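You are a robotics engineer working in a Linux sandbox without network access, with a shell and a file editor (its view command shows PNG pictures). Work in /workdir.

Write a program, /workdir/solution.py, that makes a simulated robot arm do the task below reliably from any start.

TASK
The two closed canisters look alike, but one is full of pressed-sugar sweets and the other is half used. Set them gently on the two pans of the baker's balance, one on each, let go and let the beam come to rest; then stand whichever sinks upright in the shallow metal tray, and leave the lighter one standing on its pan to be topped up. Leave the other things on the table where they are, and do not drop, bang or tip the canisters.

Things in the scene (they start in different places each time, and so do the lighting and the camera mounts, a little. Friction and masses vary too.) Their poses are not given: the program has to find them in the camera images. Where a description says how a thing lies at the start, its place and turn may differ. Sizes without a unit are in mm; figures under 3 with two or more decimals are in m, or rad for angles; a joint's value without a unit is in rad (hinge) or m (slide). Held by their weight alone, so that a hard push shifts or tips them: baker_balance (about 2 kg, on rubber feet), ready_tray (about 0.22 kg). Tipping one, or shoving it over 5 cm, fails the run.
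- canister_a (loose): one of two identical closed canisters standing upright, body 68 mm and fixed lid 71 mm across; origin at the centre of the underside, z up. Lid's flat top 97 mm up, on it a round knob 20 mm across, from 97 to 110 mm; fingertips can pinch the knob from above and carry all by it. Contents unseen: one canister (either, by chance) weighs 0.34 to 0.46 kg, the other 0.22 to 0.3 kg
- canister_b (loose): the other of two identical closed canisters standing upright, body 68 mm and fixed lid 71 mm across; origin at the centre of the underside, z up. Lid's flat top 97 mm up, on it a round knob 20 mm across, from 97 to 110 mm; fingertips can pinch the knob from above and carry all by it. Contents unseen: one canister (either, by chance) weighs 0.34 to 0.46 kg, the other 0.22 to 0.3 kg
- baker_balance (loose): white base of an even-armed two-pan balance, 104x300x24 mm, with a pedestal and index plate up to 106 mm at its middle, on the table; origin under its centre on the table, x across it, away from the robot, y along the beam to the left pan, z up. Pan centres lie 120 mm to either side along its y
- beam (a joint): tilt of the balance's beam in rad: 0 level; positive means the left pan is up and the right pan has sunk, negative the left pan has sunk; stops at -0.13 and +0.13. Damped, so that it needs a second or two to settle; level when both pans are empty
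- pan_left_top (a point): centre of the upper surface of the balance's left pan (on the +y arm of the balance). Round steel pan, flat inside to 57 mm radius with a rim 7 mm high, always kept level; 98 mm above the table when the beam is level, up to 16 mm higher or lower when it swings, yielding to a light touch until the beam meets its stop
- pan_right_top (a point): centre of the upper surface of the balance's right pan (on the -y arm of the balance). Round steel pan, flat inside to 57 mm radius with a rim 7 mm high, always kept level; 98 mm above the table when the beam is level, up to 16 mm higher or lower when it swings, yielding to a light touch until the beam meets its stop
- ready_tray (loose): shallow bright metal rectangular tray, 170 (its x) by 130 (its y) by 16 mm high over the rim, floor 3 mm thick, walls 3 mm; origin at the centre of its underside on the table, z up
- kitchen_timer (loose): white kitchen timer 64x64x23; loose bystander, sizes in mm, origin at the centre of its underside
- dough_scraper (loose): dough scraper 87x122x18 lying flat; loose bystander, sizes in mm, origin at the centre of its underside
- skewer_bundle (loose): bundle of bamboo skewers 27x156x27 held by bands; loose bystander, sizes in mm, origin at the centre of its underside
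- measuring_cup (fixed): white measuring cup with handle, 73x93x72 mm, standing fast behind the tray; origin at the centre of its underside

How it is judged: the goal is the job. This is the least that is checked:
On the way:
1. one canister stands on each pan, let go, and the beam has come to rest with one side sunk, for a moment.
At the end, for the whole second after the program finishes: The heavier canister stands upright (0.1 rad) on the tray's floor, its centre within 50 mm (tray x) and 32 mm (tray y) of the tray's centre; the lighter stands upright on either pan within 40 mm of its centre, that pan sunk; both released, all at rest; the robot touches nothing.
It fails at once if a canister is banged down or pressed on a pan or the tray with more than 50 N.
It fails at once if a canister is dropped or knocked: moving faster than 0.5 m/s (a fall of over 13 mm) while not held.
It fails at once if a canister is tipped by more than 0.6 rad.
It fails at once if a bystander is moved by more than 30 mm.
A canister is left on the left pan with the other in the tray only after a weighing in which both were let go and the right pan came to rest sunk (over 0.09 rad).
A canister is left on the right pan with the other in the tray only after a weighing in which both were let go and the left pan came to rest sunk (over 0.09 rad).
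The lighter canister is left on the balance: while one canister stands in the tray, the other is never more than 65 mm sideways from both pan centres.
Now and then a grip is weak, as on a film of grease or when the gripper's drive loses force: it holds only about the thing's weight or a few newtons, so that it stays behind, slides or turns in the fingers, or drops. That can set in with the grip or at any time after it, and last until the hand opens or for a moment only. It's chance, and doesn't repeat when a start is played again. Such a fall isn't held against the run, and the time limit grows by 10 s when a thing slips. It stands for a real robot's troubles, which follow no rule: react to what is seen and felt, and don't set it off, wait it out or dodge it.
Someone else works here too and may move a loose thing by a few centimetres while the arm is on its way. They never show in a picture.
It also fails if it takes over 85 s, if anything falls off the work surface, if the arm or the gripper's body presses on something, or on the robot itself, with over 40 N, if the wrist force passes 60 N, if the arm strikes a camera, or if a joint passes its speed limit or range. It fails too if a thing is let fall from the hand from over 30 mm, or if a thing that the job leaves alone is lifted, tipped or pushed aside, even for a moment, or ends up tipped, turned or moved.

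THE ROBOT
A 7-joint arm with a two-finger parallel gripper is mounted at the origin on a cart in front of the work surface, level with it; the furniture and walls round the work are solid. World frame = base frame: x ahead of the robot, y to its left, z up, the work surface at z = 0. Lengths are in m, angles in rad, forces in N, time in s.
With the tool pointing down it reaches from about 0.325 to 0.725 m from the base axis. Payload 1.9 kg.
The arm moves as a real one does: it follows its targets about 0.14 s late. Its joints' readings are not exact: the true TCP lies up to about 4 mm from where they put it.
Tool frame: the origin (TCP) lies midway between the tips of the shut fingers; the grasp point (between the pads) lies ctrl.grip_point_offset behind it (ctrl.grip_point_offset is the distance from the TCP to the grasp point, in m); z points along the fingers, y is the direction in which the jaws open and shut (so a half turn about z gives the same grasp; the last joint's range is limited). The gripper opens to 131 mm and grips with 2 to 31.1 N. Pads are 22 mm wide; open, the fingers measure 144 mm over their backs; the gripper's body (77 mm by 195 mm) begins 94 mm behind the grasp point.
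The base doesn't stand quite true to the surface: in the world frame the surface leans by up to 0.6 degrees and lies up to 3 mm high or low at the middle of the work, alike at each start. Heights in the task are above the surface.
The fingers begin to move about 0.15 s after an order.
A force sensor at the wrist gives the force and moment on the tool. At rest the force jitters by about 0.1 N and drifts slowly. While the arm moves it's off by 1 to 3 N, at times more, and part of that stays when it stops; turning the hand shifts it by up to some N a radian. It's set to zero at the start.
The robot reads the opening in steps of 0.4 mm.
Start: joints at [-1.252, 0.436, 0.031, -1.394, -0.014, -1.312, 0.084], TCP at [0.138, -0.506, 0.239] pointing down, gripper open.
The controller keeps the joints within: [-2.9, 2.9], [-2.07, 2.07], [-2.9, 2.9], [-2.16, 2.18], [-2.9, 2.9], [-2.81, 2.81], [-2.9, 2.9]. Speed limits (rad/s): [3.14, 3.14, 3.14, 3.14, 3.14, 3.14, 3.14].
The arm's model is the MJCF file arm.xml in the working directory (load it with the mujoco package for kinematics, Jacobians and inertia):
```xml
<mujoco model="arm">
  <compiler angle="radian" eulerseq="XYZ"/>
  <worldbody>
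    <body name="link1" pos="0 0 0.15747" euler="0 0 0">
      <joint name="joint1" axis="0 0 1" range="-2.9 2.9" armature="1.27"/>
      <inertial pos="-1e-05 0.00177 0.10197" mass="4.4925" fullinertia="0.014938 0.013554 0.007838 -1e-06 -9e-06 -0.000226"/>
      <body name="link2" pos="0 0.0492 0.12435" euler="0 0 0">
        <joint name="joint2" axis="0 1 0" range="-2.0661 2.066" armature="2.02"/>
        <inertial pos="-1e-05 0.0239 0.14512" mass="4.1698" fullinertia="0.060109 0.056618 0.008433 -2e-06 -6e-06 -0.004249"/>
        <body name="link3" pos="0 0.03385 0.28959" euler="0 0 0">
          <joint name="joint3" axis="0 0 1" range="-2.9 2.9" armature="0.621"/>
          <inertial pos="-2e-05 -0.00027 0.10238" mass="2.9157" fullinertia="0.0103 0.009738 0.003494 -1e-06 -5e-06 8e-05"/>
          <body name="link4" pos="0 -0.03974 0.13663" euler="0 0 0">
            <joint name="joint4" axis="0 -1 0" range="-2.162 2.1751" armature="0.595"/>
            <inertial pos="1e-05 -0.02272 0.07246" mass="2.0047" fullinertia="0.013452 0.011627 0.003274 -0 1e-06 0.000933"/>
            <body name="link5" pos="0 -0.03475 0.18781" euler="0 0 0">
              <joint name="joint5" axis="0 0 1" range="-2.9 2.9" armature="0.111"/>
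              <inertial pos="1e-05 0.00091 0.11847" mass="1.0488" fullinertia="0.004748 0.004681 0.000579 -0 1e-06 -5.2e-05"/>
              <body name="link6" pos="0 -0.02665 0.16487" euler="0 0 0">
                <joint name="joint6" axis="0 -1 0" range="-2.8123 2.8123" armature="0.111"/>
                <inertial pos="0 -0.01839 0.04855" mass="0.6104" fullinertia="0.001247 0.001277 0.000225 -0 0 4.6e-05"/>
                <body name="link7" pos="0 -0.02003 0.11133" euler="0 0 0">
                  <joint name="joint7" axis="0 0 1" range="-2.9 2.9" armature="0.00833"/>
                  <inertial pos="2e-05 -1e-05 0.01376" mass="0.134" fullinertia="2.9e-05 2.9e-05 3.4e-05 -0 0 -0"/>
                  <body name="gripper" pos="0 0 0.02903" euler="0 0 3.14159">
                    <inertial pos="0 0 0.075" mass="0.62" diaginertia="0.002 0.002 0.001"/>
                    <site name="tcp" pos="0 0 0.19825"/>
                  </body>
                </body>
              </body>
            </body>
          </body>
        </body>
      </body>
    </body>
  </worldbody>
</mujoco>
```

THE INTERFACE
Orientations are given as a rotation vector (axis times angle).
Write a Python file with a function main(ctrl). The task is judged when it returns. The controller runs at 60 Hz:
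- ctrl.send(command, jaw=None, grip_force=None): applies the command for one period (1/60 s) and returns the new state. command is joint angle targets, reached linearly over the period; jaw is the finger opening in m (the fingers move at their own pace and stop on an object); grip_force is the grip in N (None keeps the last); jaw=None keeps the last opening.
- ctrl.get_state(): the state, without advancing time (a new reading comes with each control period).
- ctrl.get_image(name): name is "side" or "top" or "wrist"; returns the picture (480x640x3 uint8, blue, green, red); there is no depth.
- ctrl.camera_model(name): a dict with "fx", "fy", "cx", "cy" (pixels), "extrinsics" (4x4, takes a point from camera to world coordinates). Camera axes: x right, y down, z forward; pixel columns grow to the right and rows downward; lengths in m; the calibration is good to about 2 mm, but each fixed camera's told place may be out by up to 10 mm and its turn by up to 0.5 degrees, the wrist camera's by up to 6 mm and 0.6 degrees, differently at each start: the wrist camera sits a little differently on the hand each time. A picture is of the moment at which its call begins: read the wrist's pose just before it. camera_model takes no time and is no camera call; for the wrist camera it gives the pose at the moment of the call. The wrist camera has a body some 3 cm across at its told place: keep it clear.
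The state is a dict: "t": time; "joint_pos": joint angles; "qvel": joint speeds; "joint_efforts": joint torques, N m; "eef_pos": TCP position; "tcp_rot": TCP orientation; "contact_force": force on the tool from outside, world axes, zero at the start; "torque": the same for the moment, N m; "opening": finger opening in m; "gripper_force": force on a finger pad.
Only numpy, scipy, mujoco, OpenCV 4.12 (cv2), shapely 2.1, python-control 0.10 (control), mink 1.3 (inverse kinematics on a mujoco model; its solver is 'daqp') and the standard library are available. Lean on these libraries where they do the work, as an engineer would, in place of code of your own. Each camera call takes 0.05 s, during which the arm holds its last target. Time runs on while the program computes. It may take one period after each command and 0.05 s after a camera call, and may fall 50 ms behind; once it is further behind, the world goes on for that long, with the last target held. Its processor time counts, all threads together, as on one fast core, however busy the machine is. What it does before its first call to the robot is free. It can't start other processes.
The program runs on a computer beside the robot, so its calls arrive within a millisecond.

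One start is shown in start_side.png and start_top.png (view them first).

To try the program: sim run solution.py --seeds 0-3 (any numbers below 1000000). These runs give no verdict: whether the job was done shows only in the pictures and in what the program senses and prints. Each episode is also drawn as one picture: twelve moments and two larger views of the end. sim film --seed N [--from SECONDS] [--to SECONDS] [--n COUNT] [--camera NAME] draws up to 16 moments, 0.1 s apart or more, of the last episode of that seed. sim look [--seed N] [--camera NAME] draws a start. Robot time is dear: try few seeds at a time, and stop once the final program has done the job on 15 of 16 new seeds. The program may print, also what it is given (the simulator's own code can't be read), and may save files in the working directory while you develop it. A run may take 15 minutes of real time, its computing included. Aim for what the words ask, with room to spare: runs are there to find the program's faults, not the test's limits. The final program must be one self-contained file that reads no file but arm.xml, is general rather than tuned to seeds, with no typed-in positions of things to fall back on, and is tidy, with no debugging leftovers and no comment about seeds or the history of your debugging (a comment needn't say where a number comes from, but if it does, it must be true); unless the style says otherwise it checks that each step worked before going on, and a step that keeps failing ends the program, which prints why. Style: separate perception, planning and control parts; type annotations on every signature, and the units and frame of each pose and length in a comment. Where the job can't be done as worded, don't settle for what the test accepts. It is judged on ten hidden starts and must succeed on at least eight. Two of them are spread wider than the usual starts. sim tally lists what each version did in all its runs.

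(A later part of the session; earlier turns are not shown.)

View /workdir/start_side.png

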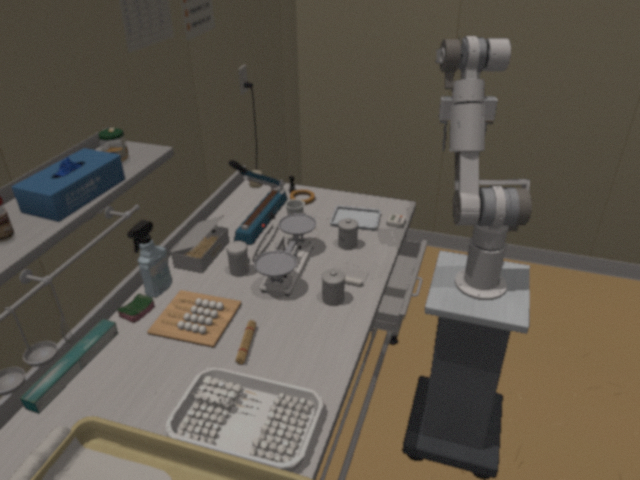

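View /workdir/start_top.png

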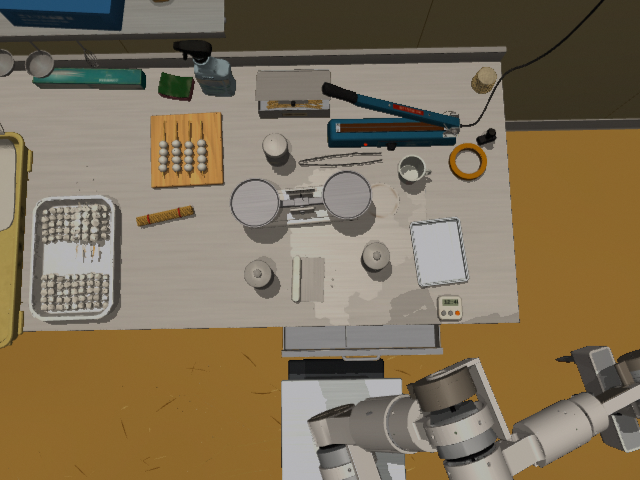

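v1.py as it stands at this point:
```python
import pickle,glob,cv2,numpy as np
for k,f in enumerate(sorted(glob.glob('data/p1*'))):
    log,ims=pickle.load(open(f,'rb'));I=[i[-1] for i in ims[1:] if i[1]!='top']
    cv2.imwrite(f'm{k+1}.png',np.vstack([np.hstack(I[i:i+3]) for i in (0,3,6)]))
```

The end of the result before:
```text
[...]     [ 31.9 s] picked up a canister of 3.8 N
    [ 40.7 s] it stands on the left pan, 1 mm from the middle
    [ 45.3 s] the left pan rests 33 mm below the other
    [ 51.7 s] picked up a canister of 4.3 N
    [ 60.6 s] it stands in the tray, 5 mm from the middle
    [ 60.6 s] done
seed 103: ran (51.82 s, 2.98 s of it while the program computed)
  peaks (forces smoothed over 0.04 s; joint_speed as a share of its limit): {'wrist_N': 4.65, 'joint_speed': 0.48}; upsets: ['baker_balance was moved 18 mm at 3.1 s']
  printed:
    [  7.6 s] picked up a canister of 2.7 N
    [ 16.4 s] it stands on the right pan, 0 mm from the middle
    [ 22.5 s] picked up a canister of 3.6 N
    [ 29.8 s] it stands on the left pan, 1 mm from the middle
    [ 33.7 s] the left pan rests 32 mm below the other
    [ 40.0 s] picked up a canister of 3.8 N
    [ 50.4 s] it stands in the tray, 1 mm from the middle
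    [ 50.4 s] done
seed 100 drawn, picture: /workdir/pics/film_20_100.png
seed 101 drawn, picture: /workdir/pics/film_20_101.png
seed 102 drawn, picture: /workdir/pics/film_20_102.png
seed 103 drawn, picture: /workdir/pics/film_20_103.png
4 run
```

```bash
cd /workdir; p=$(sim film --seed 102 --from 21 --to 27 --n 12 --camera wrist | grep -o '/workdir[^ ]*png'); cp $p m2.png; sim run solution.py --seeds 104-107; sim run solution.py --seeds 108-111
```

View /workdir/m2.png

```text
seed 104: ran (49.58 s, 2.73 s of it while the program computed)
  peaks (forces smoothed over 0.04 s; joint_speed as a share of its limit): {'wrist_N': 5.25, 'joint_speed': 0.41}
  printed:
    [  7.2 s] picked up a canister of 2.7 N
    [ 14.6 s] it stands on the right pan, 0 mm from the middle
    [ 20.6 s] picked up a canister of 4.0 N
    [ 29.0 s] it stands on the left pan, 3 mm from the middle
    [ 33.0 s] the left pan rests 31 mm below the other
    [ 39.3 s] picked up a canister of 4.6 N
    [ 48.1 s] it stands in the tray, 4 mm from the middle
    [ 48.1 s] done
seed 105: ran (50.11 s, 2.98 s of it while the program computed)
  peaks (forces smoothed over 0.04 s; joint_speed as a share of its limit): {'wrist_N': 4.85, 'joint_speed': 0.48}; upsets: ['baker_balance was moved 29 mm at 10.8 s']
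  printed:
    [  7.0 s] picked up a canister of 4.1 N
    [ 17.9 s] it stands on the right pan, 1 mm from the middle
    [ 23.7 s] picked up a canister of 2.6 N
    [ 30.0 s] it stands on the left pan, 3 mm from the middle
    [ 34.1 s] the right pan rests 29 mm below the other
    [ 39.6 s] picked up a canister of 3.7 N
    [ 48.6 s] it stands in the tray, 2 mm from the middle
    [ 48.6 s] done
seed 106: ran (48.78 s, 2.62 s of it while the program computed)
  peaks (forces smoothed over 0.04 s; joint_speed as a share of its limit): {'wrist_N': 4.57, 'joint_speed': 0.42}
  printed:
    [  6.9 s] picked up a canister of 2.5 N
    [ 14.3 s] it stands on the right pan, 1 mm from the middle
    [ 20.0 s] picked up a canister of 3.5 N
    [ 27.2 s] it stands on the left pan, 3 mm from the middle
    [ 31.2 s] the left pan rests 32 mm below the other
    [ 37.5 s] picked up a canister of 3.8 N
    [ 47.3 s] it stands in the tray, 5 mm from the middle
    [ 47.3 s] done
seed 107: ran (45.94 s, 2.73 s of it while the program computed)
  peaks (forces smoothed over 0.04 s; joint_speed as a share of its limit): {'wrist_N': 5.02, 'joint_speed': 0.31}
  printed:
    [  6.9 s] picked up a canister of 4.2 N
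    [ 14.4 s] it stands on the right pan, 2 mm from the middle
    [ 20.3 s] picked up a canister of 2.6 N
    [ 27.0 s] it stands on the left pan, 1 mm from the middle
    [ 31.0 s] the right pan rests 28 mm below the other
    [ 36.5 s] picked up a canister of 4.4 N
    [ 44.5 s] it stands in the tray, 1 mm from the middle
    [ 44.5 s] done
seed 104 drawn, picture: /workdir/pics/film_24_104.png
seed 105 drawn, picture: /workdir/pics/film_24_105.png
seed 106 drawn, picture: /workdir/pics/film_24_106.png
seed 107 drawn, picture: /workdir/pics/film_24_107.png
4 run
seed 108: ran (49.34 s, 2.66 s of it while the program computed)
  peaks (forces smoothed over 0.04 s; joint_speed as a share of its limit): {'wrist_N': 4.74, 'joint_speed': 0.57}; upsets: ['baker_balance was moved 27 mm at 3.0 s']
  printed:
    [  8.8 s] picked up a canister of 4.0 N
    [ 16.4 s] it stands on the left pan, 1 mm from the middle
    [ 22.2 s] picked up a canister of 2.9 N
    [ 28.6 s] it stands on the right pan, 2 mm from the middle
    [ 32.5 s] the left pan rests 32 mm below the other
    [ 38.1 s] picked up a canister of 3.7 N
    [ 47.9 s] it stands in the tray, 0 mm from the middle
    [ 47.9 s] done
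seed 109: ran (52.29 s, 2.64 s of it while the program computed)
  peaks (forces smoothed over 0.04 s; joint_speed as a share of its limit): {'wrist_N': 5.18, 'joint_speed': 0.49}
  printed:
    [  9.2 s] picked up a canister of 2.6 N
    [ 17.0 s] it stands on the left pan, 2 mm from the middle
    [ 22.9 s] picked up a canister of 4.2 N
    [ 32.0 s] it stands on the right pan, 2 mm from the middle
    [ 35.9 s] the right pan rests 29 mm below the other
    [ 42.2 s] picked up a canister of 4.3 N
    [ 50.9 s] it stands in the tray, 0 mm from the middle
    [ 50.9 s] done
seed 110: ran (49.34 s, 2.92 s of it while the program computed)
  peaks (forces smoothed over 0.04 s; joint_speed as a share of its limit): {'wrist_N': 4.73, 'joint_speed': 0.43}
  printed:
    [  8.2 s] picked up a canister of 3.9 N
    [ 15.7 s] it stands on the right pan, 0 mm from the middle
    [ 22.5 s] picked up a canister of 2.2 N
    [ 28.9 s] it stands on the left pan, 2 mm from the middle
    [ 32.9 s] the right pan rests 28 mm below the other
    [ 38.4 s] picked up a canister of 3.8 N
    [ 47.9 s] it stands in the tray, 2 mm from the middle
    [ 47.9 s] done
seed 111: ran (47.74 s, 2.73 s of it while the program computed)
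  peaks (forces smoothed over 0.04 s; joint_speed as a share of its limit): {'wrist_N': 5.21, 'joint_speed': 0.63}
  printed:
    [  7.1 s] picked up a canister of 4.3 N
    [ 14.8 s] it stands on the right pan, 2 mm from the middle
    [ 20.7 s] picked up a canister of 2.7 N
    [ 27.6 s] it stands on the left pan, 1 mm from the middle
    [ 31.5 s] the right pan rests 31 mm below the other
    [ 35.3 s] the grip is weak: gripping anew
    [ 38.5 s] picked up a canister of 4.4 N
    [ 46.3 s] it stands in the tray, 4 mm from the middle
    [ 46.3 s] done
seed 108 drawn, picture: /workdir/pics/film_28_108.png
seed 109 drawn, picture: /workdir/pics/film_28_109.png
seed 110 drawn, picture: /workdir/pics/film_28_110.png
seed 111 drawn, picture: /workdir/pics/film_28_111.png
4 run
```

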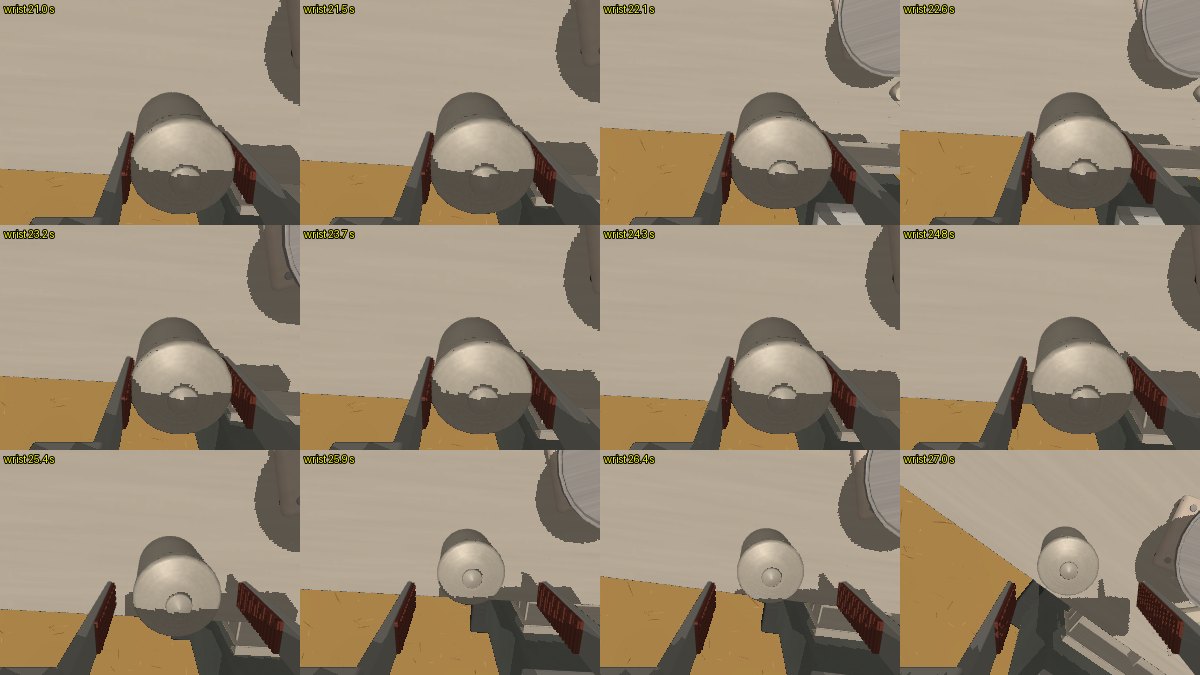

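```bash
cd /workdir; sim run solution.py --seeds 112-115; sim tally; python - <<'E'
import cv2,glob,numpy as np
O=[]
for s in range(100,116):
    im=cv2.imread(glob.glob(f'pics/film_*_{s}.png')[0] if s!=102 else 'pics/film_20_102.png')[675:];im=cv2.resize(im,(960,360),interpolation=cv2.INTER_AREA);cv2.putText(im,str(s),(10,50),0,1,(0,0,255),2);O.append(im)
for k in (0,1):cv2.imwrite(f'm{k+1}.png',np.vstack([np.hstack(O[8*k+i:8*k+i+2]) for i in range(0,8,2)]))
E
grep -n -i -E "seed|debug|pickle|open\(" solution.py
```

View /workdir/m1.png

View /workdir/m2.png

```text
seed 112: ran (46.95 s, 2.75 s of it while the program computed)
  peaks (forces smoothed over 0.04 s; joint_speed as a share of its limit): {'wrist_N': 4.55, 'joint_speed': 0.46}
  printed:
    [  7.2 s] picked up a canister of 3.6 N
    [ 14.8 s] it stands on the right pan, 1 mm from the middle
    [ 20.8 s] picked up a canister of 2.6 N
    [ 28.1 s] it stands on the left pan, 2 mm from the middle
    [ 32.1 s] the right pan rests 30 mm below the other
    [ 37.7 s] picked up a canister of 3.7 N
    [ 45.5 s] it stands in the tray, 2 mm from the middle
    [ 45.5 s] done
seed 113: ran (54.81 s, 2.67 s of it while the program computed)
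  peaks (forces smoothed over 0.04 s; joint_speed as a share of its limit): {'wrist_N': 10.81, 'joint_speed': 0.34}
  printed:
    [  7.2 s] picked up a canister of 2.6 N
    [ 14.8 s] it stands on the right pan, 2 mm from the middle
    [ 19.8 s] the grip is weak: gripping anew
    [ 21.8 s] the grip is weak: gripping anew
    [ 24.6 s] picked up a canister of 3.8 N
    [ 33.6 s] it stands on the left pan, 2 mm from the middle
    [ 37.6 s] the left pan rests 30 mm below the other
    [ 43.9 s] picked up a canister of 4.1 N
    [ 53.4 s] it stands in the tray, 2 mm from the middle
    [ 53.4 s] done
seed 114: ran (46.52 s, 2.95 s of it while the program computed)
  peaks (forces smoothed over 0.04 s; joint_speed as a share of its limit): {'wrist_N': 4.58, 'joint_speed': 0.45}
  printed:
    [  6.9 s] picked up a canister of 3.9 N
    [ 14.5 s] it stands on the right pan, 2 mm from the middle
    [ 20.3 s] picked up a canister of 2.8 N
    [ 26.9 s] it stands on the left pan, 2 mm from the middle
    [ 30.9 s] the right pan rests 27 mm below the other
    [ 36.4 s] picked up a canister of 3.4 N
    [ 45.1 s] it stands in the tray, 2 mm from the middle
    [ 45.1 s] done
seed 115: ran (55.56 s, 2.89 s of it while the program computed)
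  peaks (forces smoothed over 0.04 s; joint_speed as a share of its limit): {'wrist_N': 5.16, 'joint_speed': 0.32}
  printed:
    [  6.9 s] picked up a canister of 4.4 N
    [ 14.4 s] it stands on the right pan, 2 mm from the middle
    [ 20.4 s] picked up a canister of 2.3 N
    [ 24.1 s] setback: the grip weakened, so the canister was put down
    [ 29.6 s] picked up a canister of 2.4 N
    [ 36.7 s] it stands on the left pan, 1 mm from the middle
    [ 40.7 s] the right pan rests 29 mm below the other
    [ 46.2 s] picked up a canister of 4.5 N
    [ 54.1 s] it stands in the tray, 1 mm from the middle
    [ 54.1 s] done
seed 112 drawn, picture: /workdir/pics/film_32_112.png
seed 113 drawn, picture: /workdir/pics/film_32_113.png
seed 114 drawn, picture: /workdir/pics/film_32_114.png
seed 115 drawn, picture: /workdir/pics/film_32_115.png
4 run
version 1, probe0.py: 1 runs, on seeds 0; peak wrist force 0 N, highest fall 0 mm, largest shift of a thing to be left alone 0 mm
version 2, probe1.py: 3 runs, on seeds 4,20,23; peak wrist force 1 N, highest fall 0 mm, largest shift of a thing to be left alone 0 mm
version 3, dev.py: 6 runs, on seeds 0-3,20,23; peak wrist force 5 N, highest fall 2 mm, largest shift of a thing to be left alone 672 mm
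version 4, fake.py: 1 runs, on seeds 24; peak wrist force 4 N, highest fall 1 mm, largest shift of a thing to be left alone 239 mm
version 5, dev.py: 3 runs, on seeds 11,25,39; peak wrist force 5 N, highest fall 1 mm, largest shift of a thing to be left alone 646 mm
version 6, dev.py: 2 runs, on seeds 32-33; peak wrist force 5 N, highest fall 1 mm, largest shift of a thing to be left alone 276 mm
version 7, solution.py as it stands: 16 runs, on seeds 100-115; peak wrist force 11 N, highest fall 1 mm, largest shift of a thing to be left alone 796 mm
```

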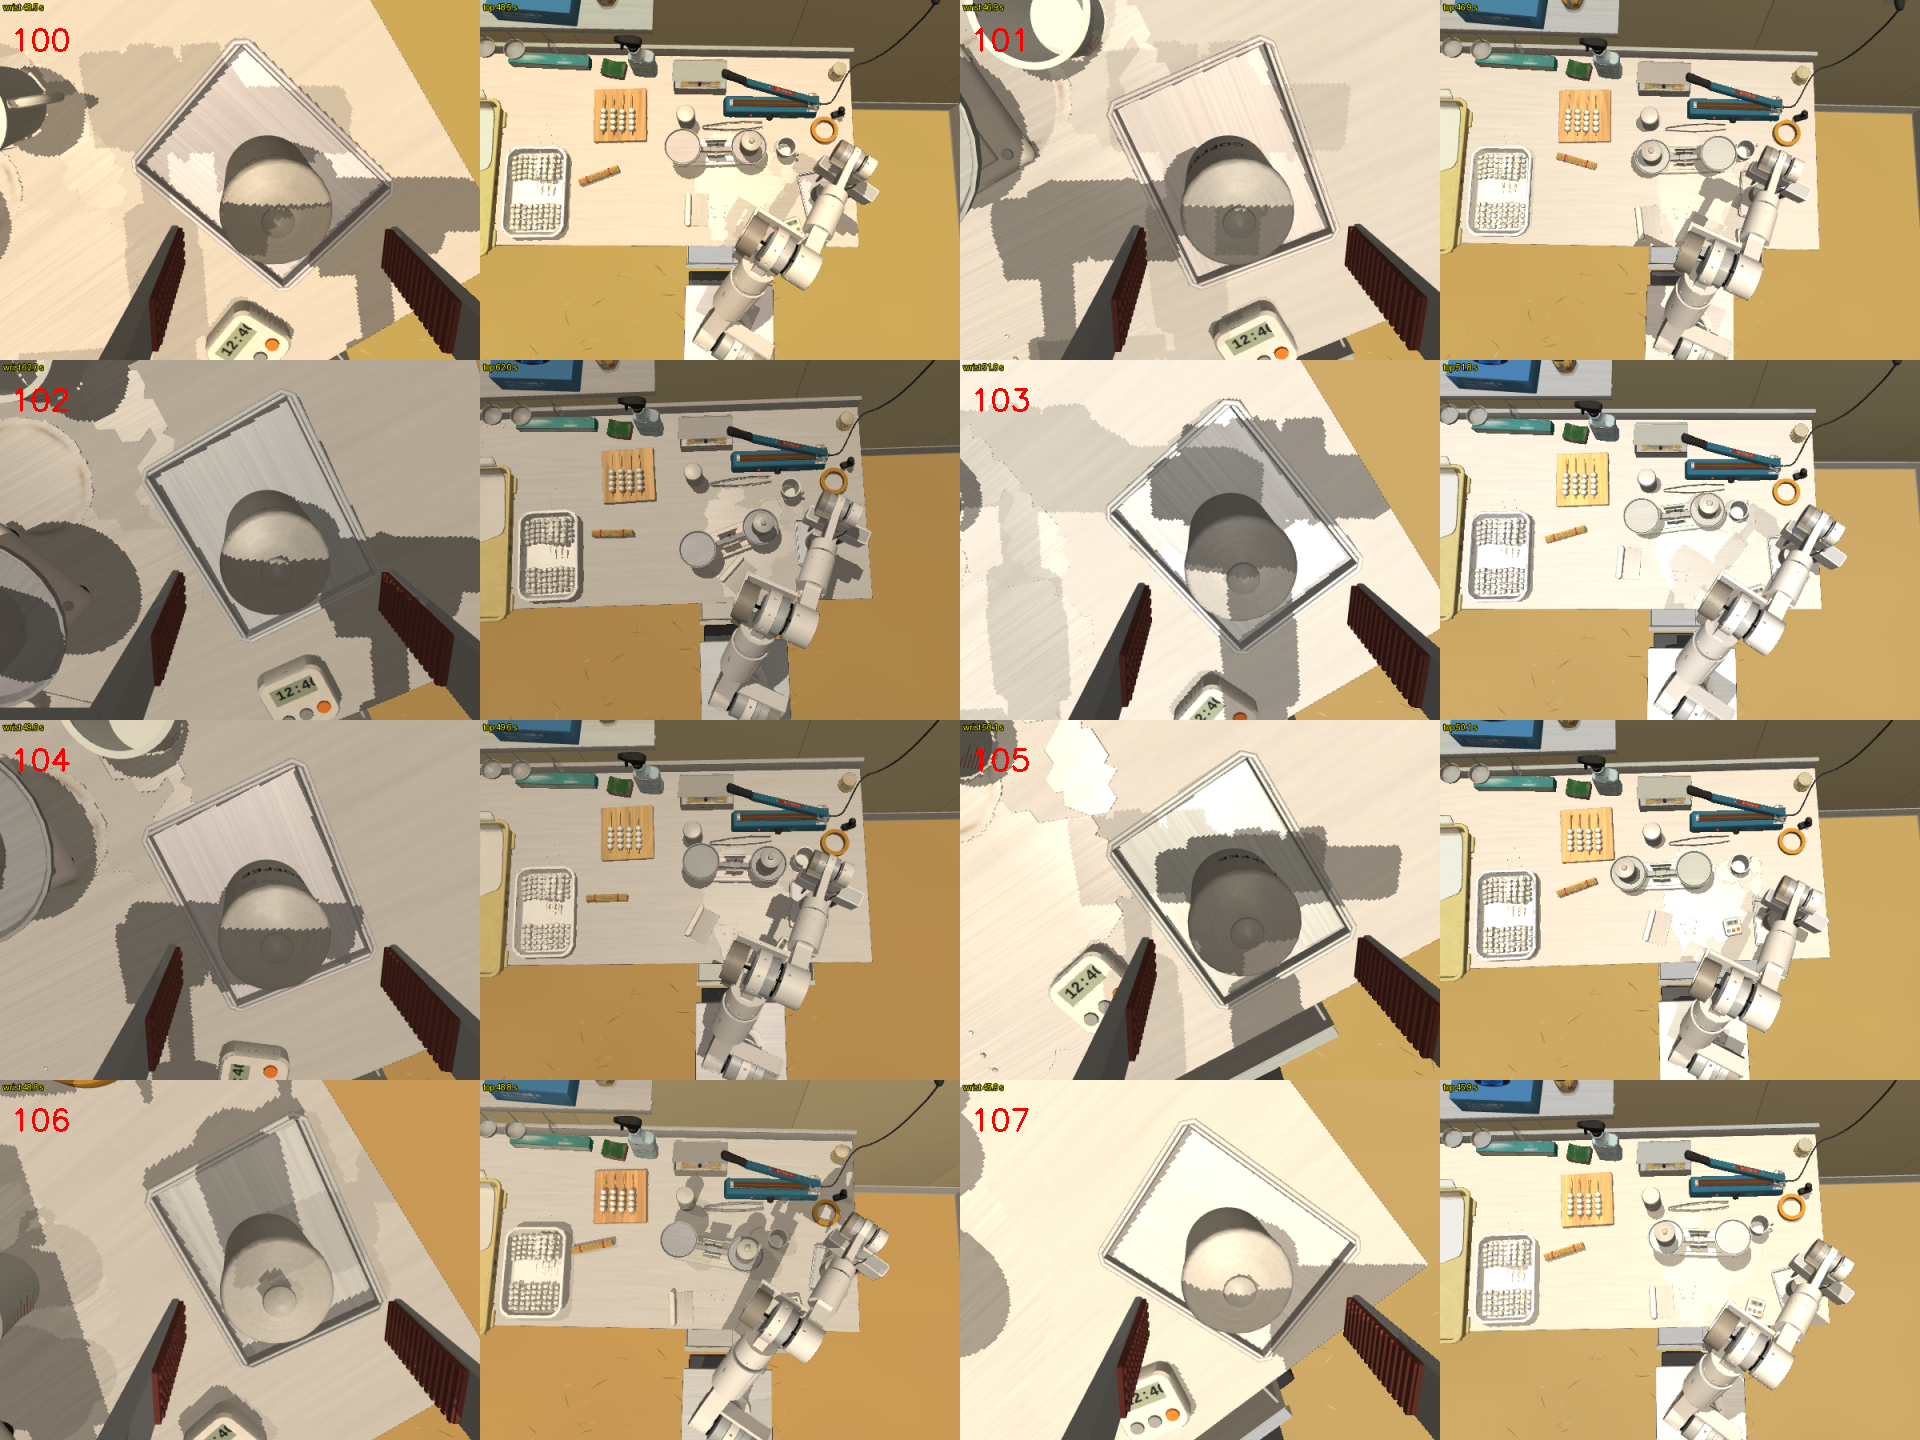

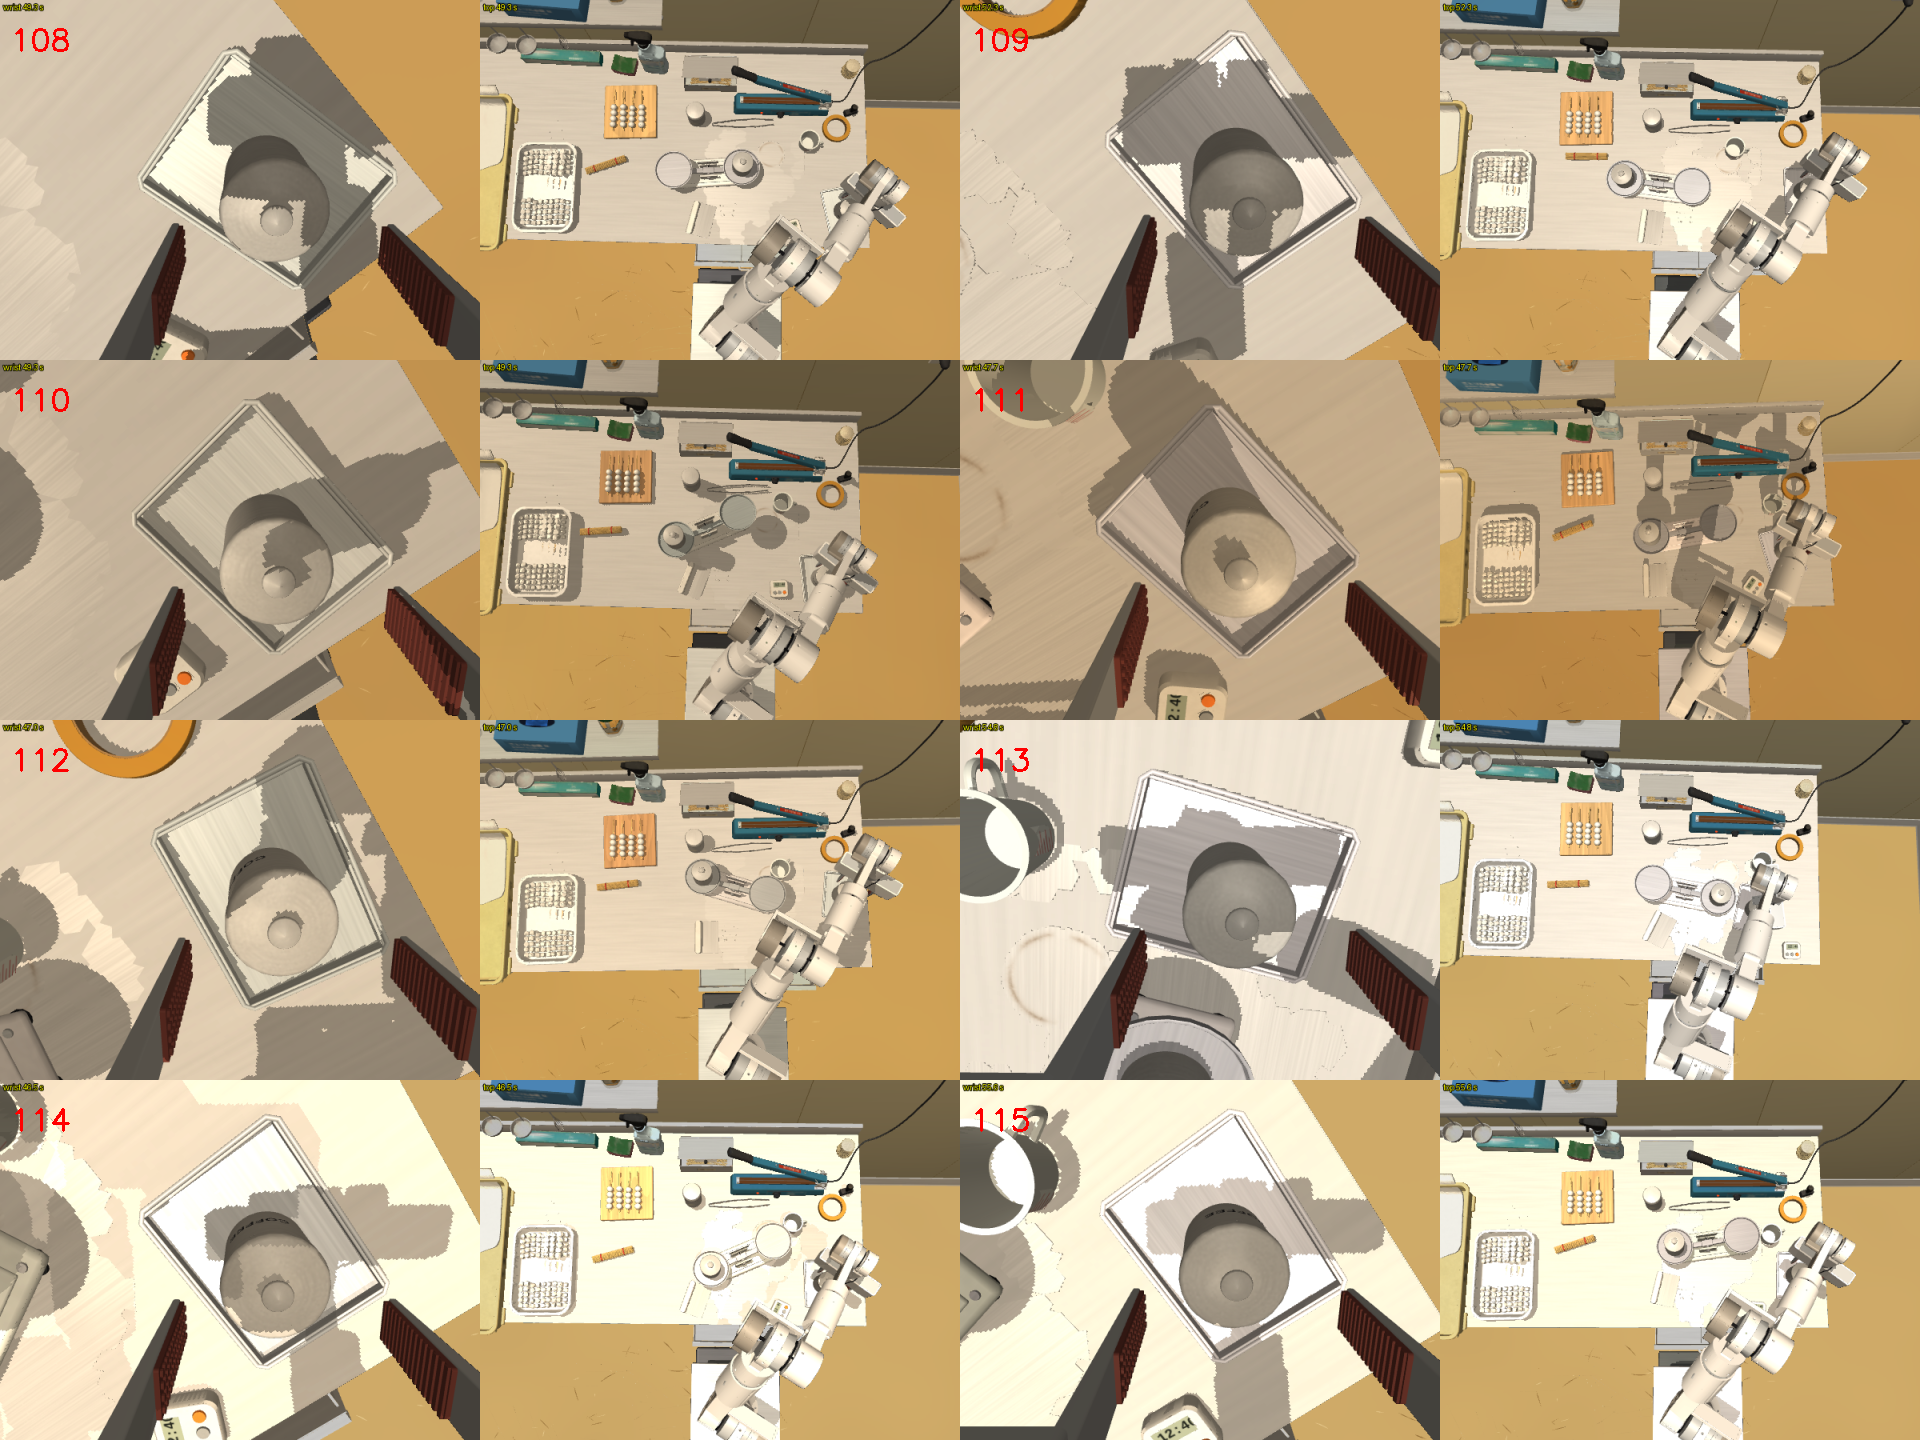

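```bash
cd /workdir; python - <<'E'
import pickle,glob,numpy as np
for f,v in zip(sorted(glob.glob('data/r_*')),['v3 (tally 672)']*6+['v4 (239)']+['v5 (646)']*3+['v6 (276)']*2):
    L,I,E=pickle.load(open(f,'rb'));g=np.array([s['gripper_force']>1 for s in L]);P=np.array([s['eef_pos'] for s in L]);cans=[]
    for a,b in zip(np.where(~g[:-1]&g[1:])[0],np.where(g[:-1]&~g[1:])[0]):
        c=[c for c in cans if np.linalg.norm(c[-1][:2]-P[a,:2])<.04]
        if c:c[0].extend(P[a:b])
        else:cans.append(list(P[a:b]))
    print(v,[('tray' if c[-1][2]<.1 else 'pan',round(1e3*np.linalg.norm(c[-1]-c[0])),'max',round(1e3*np.linalg.norm(np.array(c)-c[0],axis=1).max())) for c in cans])
E
mkdir -p se; for s in $(seq 100 115); do cp $(sim film --seed $s --n 2 --camera side | grep -o '/workdir[^ ]*png') se/$s.png; done
python - <<'E'
import cv2,numpy as np
O=[cv2.imread(f'/workdir/se/{s}.png') for s in range(100,116)];print(O[0].shape);h,w=O[0].shape[:2];w//=2
O=[cv2.resize(np.hstack([o[int(.34*h):int(.8*h),k*w+int(.28*w):k*w+int(.72*w)] for k in (0,1)]),(640,250)) for o in O];O+=[O[0]*0]*2
cv2.imwrite('/workdir/m1.png',np.vstack([np.hstack(O[i:i+3]) for i in range(0,18,3)]))
E
```

View /workdir/m1.png

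```text
v3 (tally 672) [('tray', 510, 'max', 530), ('pan', 202, 'max', 223)]
v3 (tally 672) [('tray', 319, 'max', 355), ('pan', 160, 'max', 183)]
v3 (tally 672) [('pan', 245, 'max', 271), ('tray', 676, 'max', 695)]
v3 (tally 672) [('pan', 197, 'max', 227), ('tray', 610, 'max', 625)]
v3 (tally 672) [('pan', 123, 'max', 168), ('tray', 590, 'max', 612)]
v3 (tally 672) [('tray', 184, 'max', 239), ('pan', 208, 'max', 230)]
v4 (239) [('tray', 171, 'max', 232), ('pan', 252, 'max', 267)]
v5 (646) [('tray', 650, 'max', 667), ('pan', 315, 'max', 326)]
v5 (646) [('tray', 520, 'max', 539), ('pan', 175, 'max', 195)]
v5 (646) [('tray', 190, 'max', 235), ('pan', 198, 'max', 216)]
v6 (276) [('tray', 246, 'max', 285), ('pan', 241, 'max', 259)]
v6 (276) [('tray', 280, 'max', 313), ('pan', 222, 'max', 240)]
(450, 1200, 3)
```

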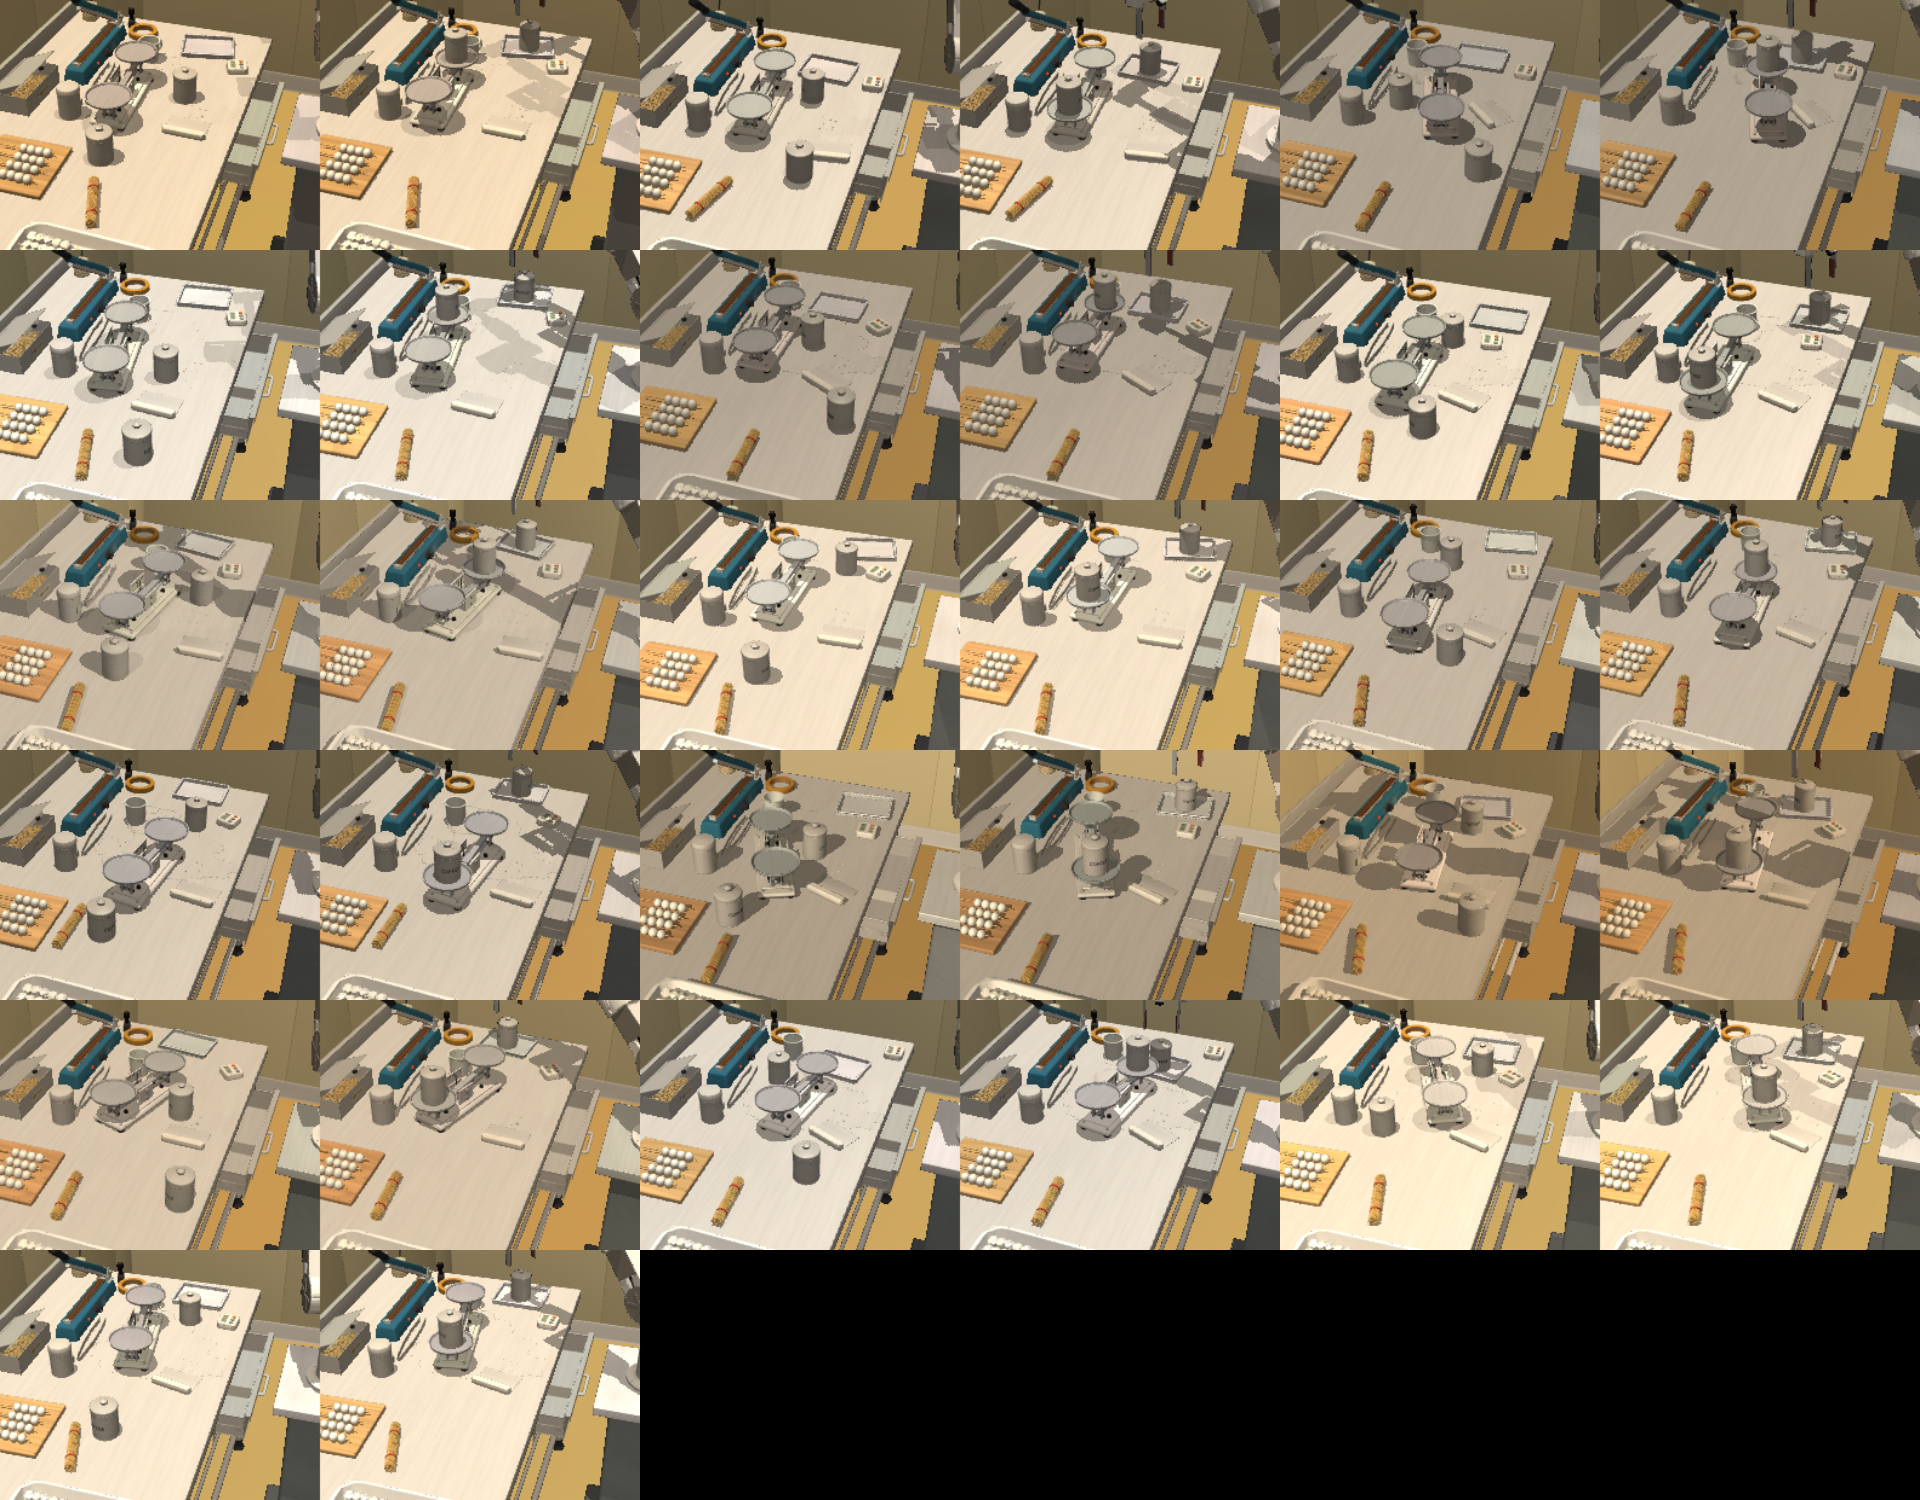

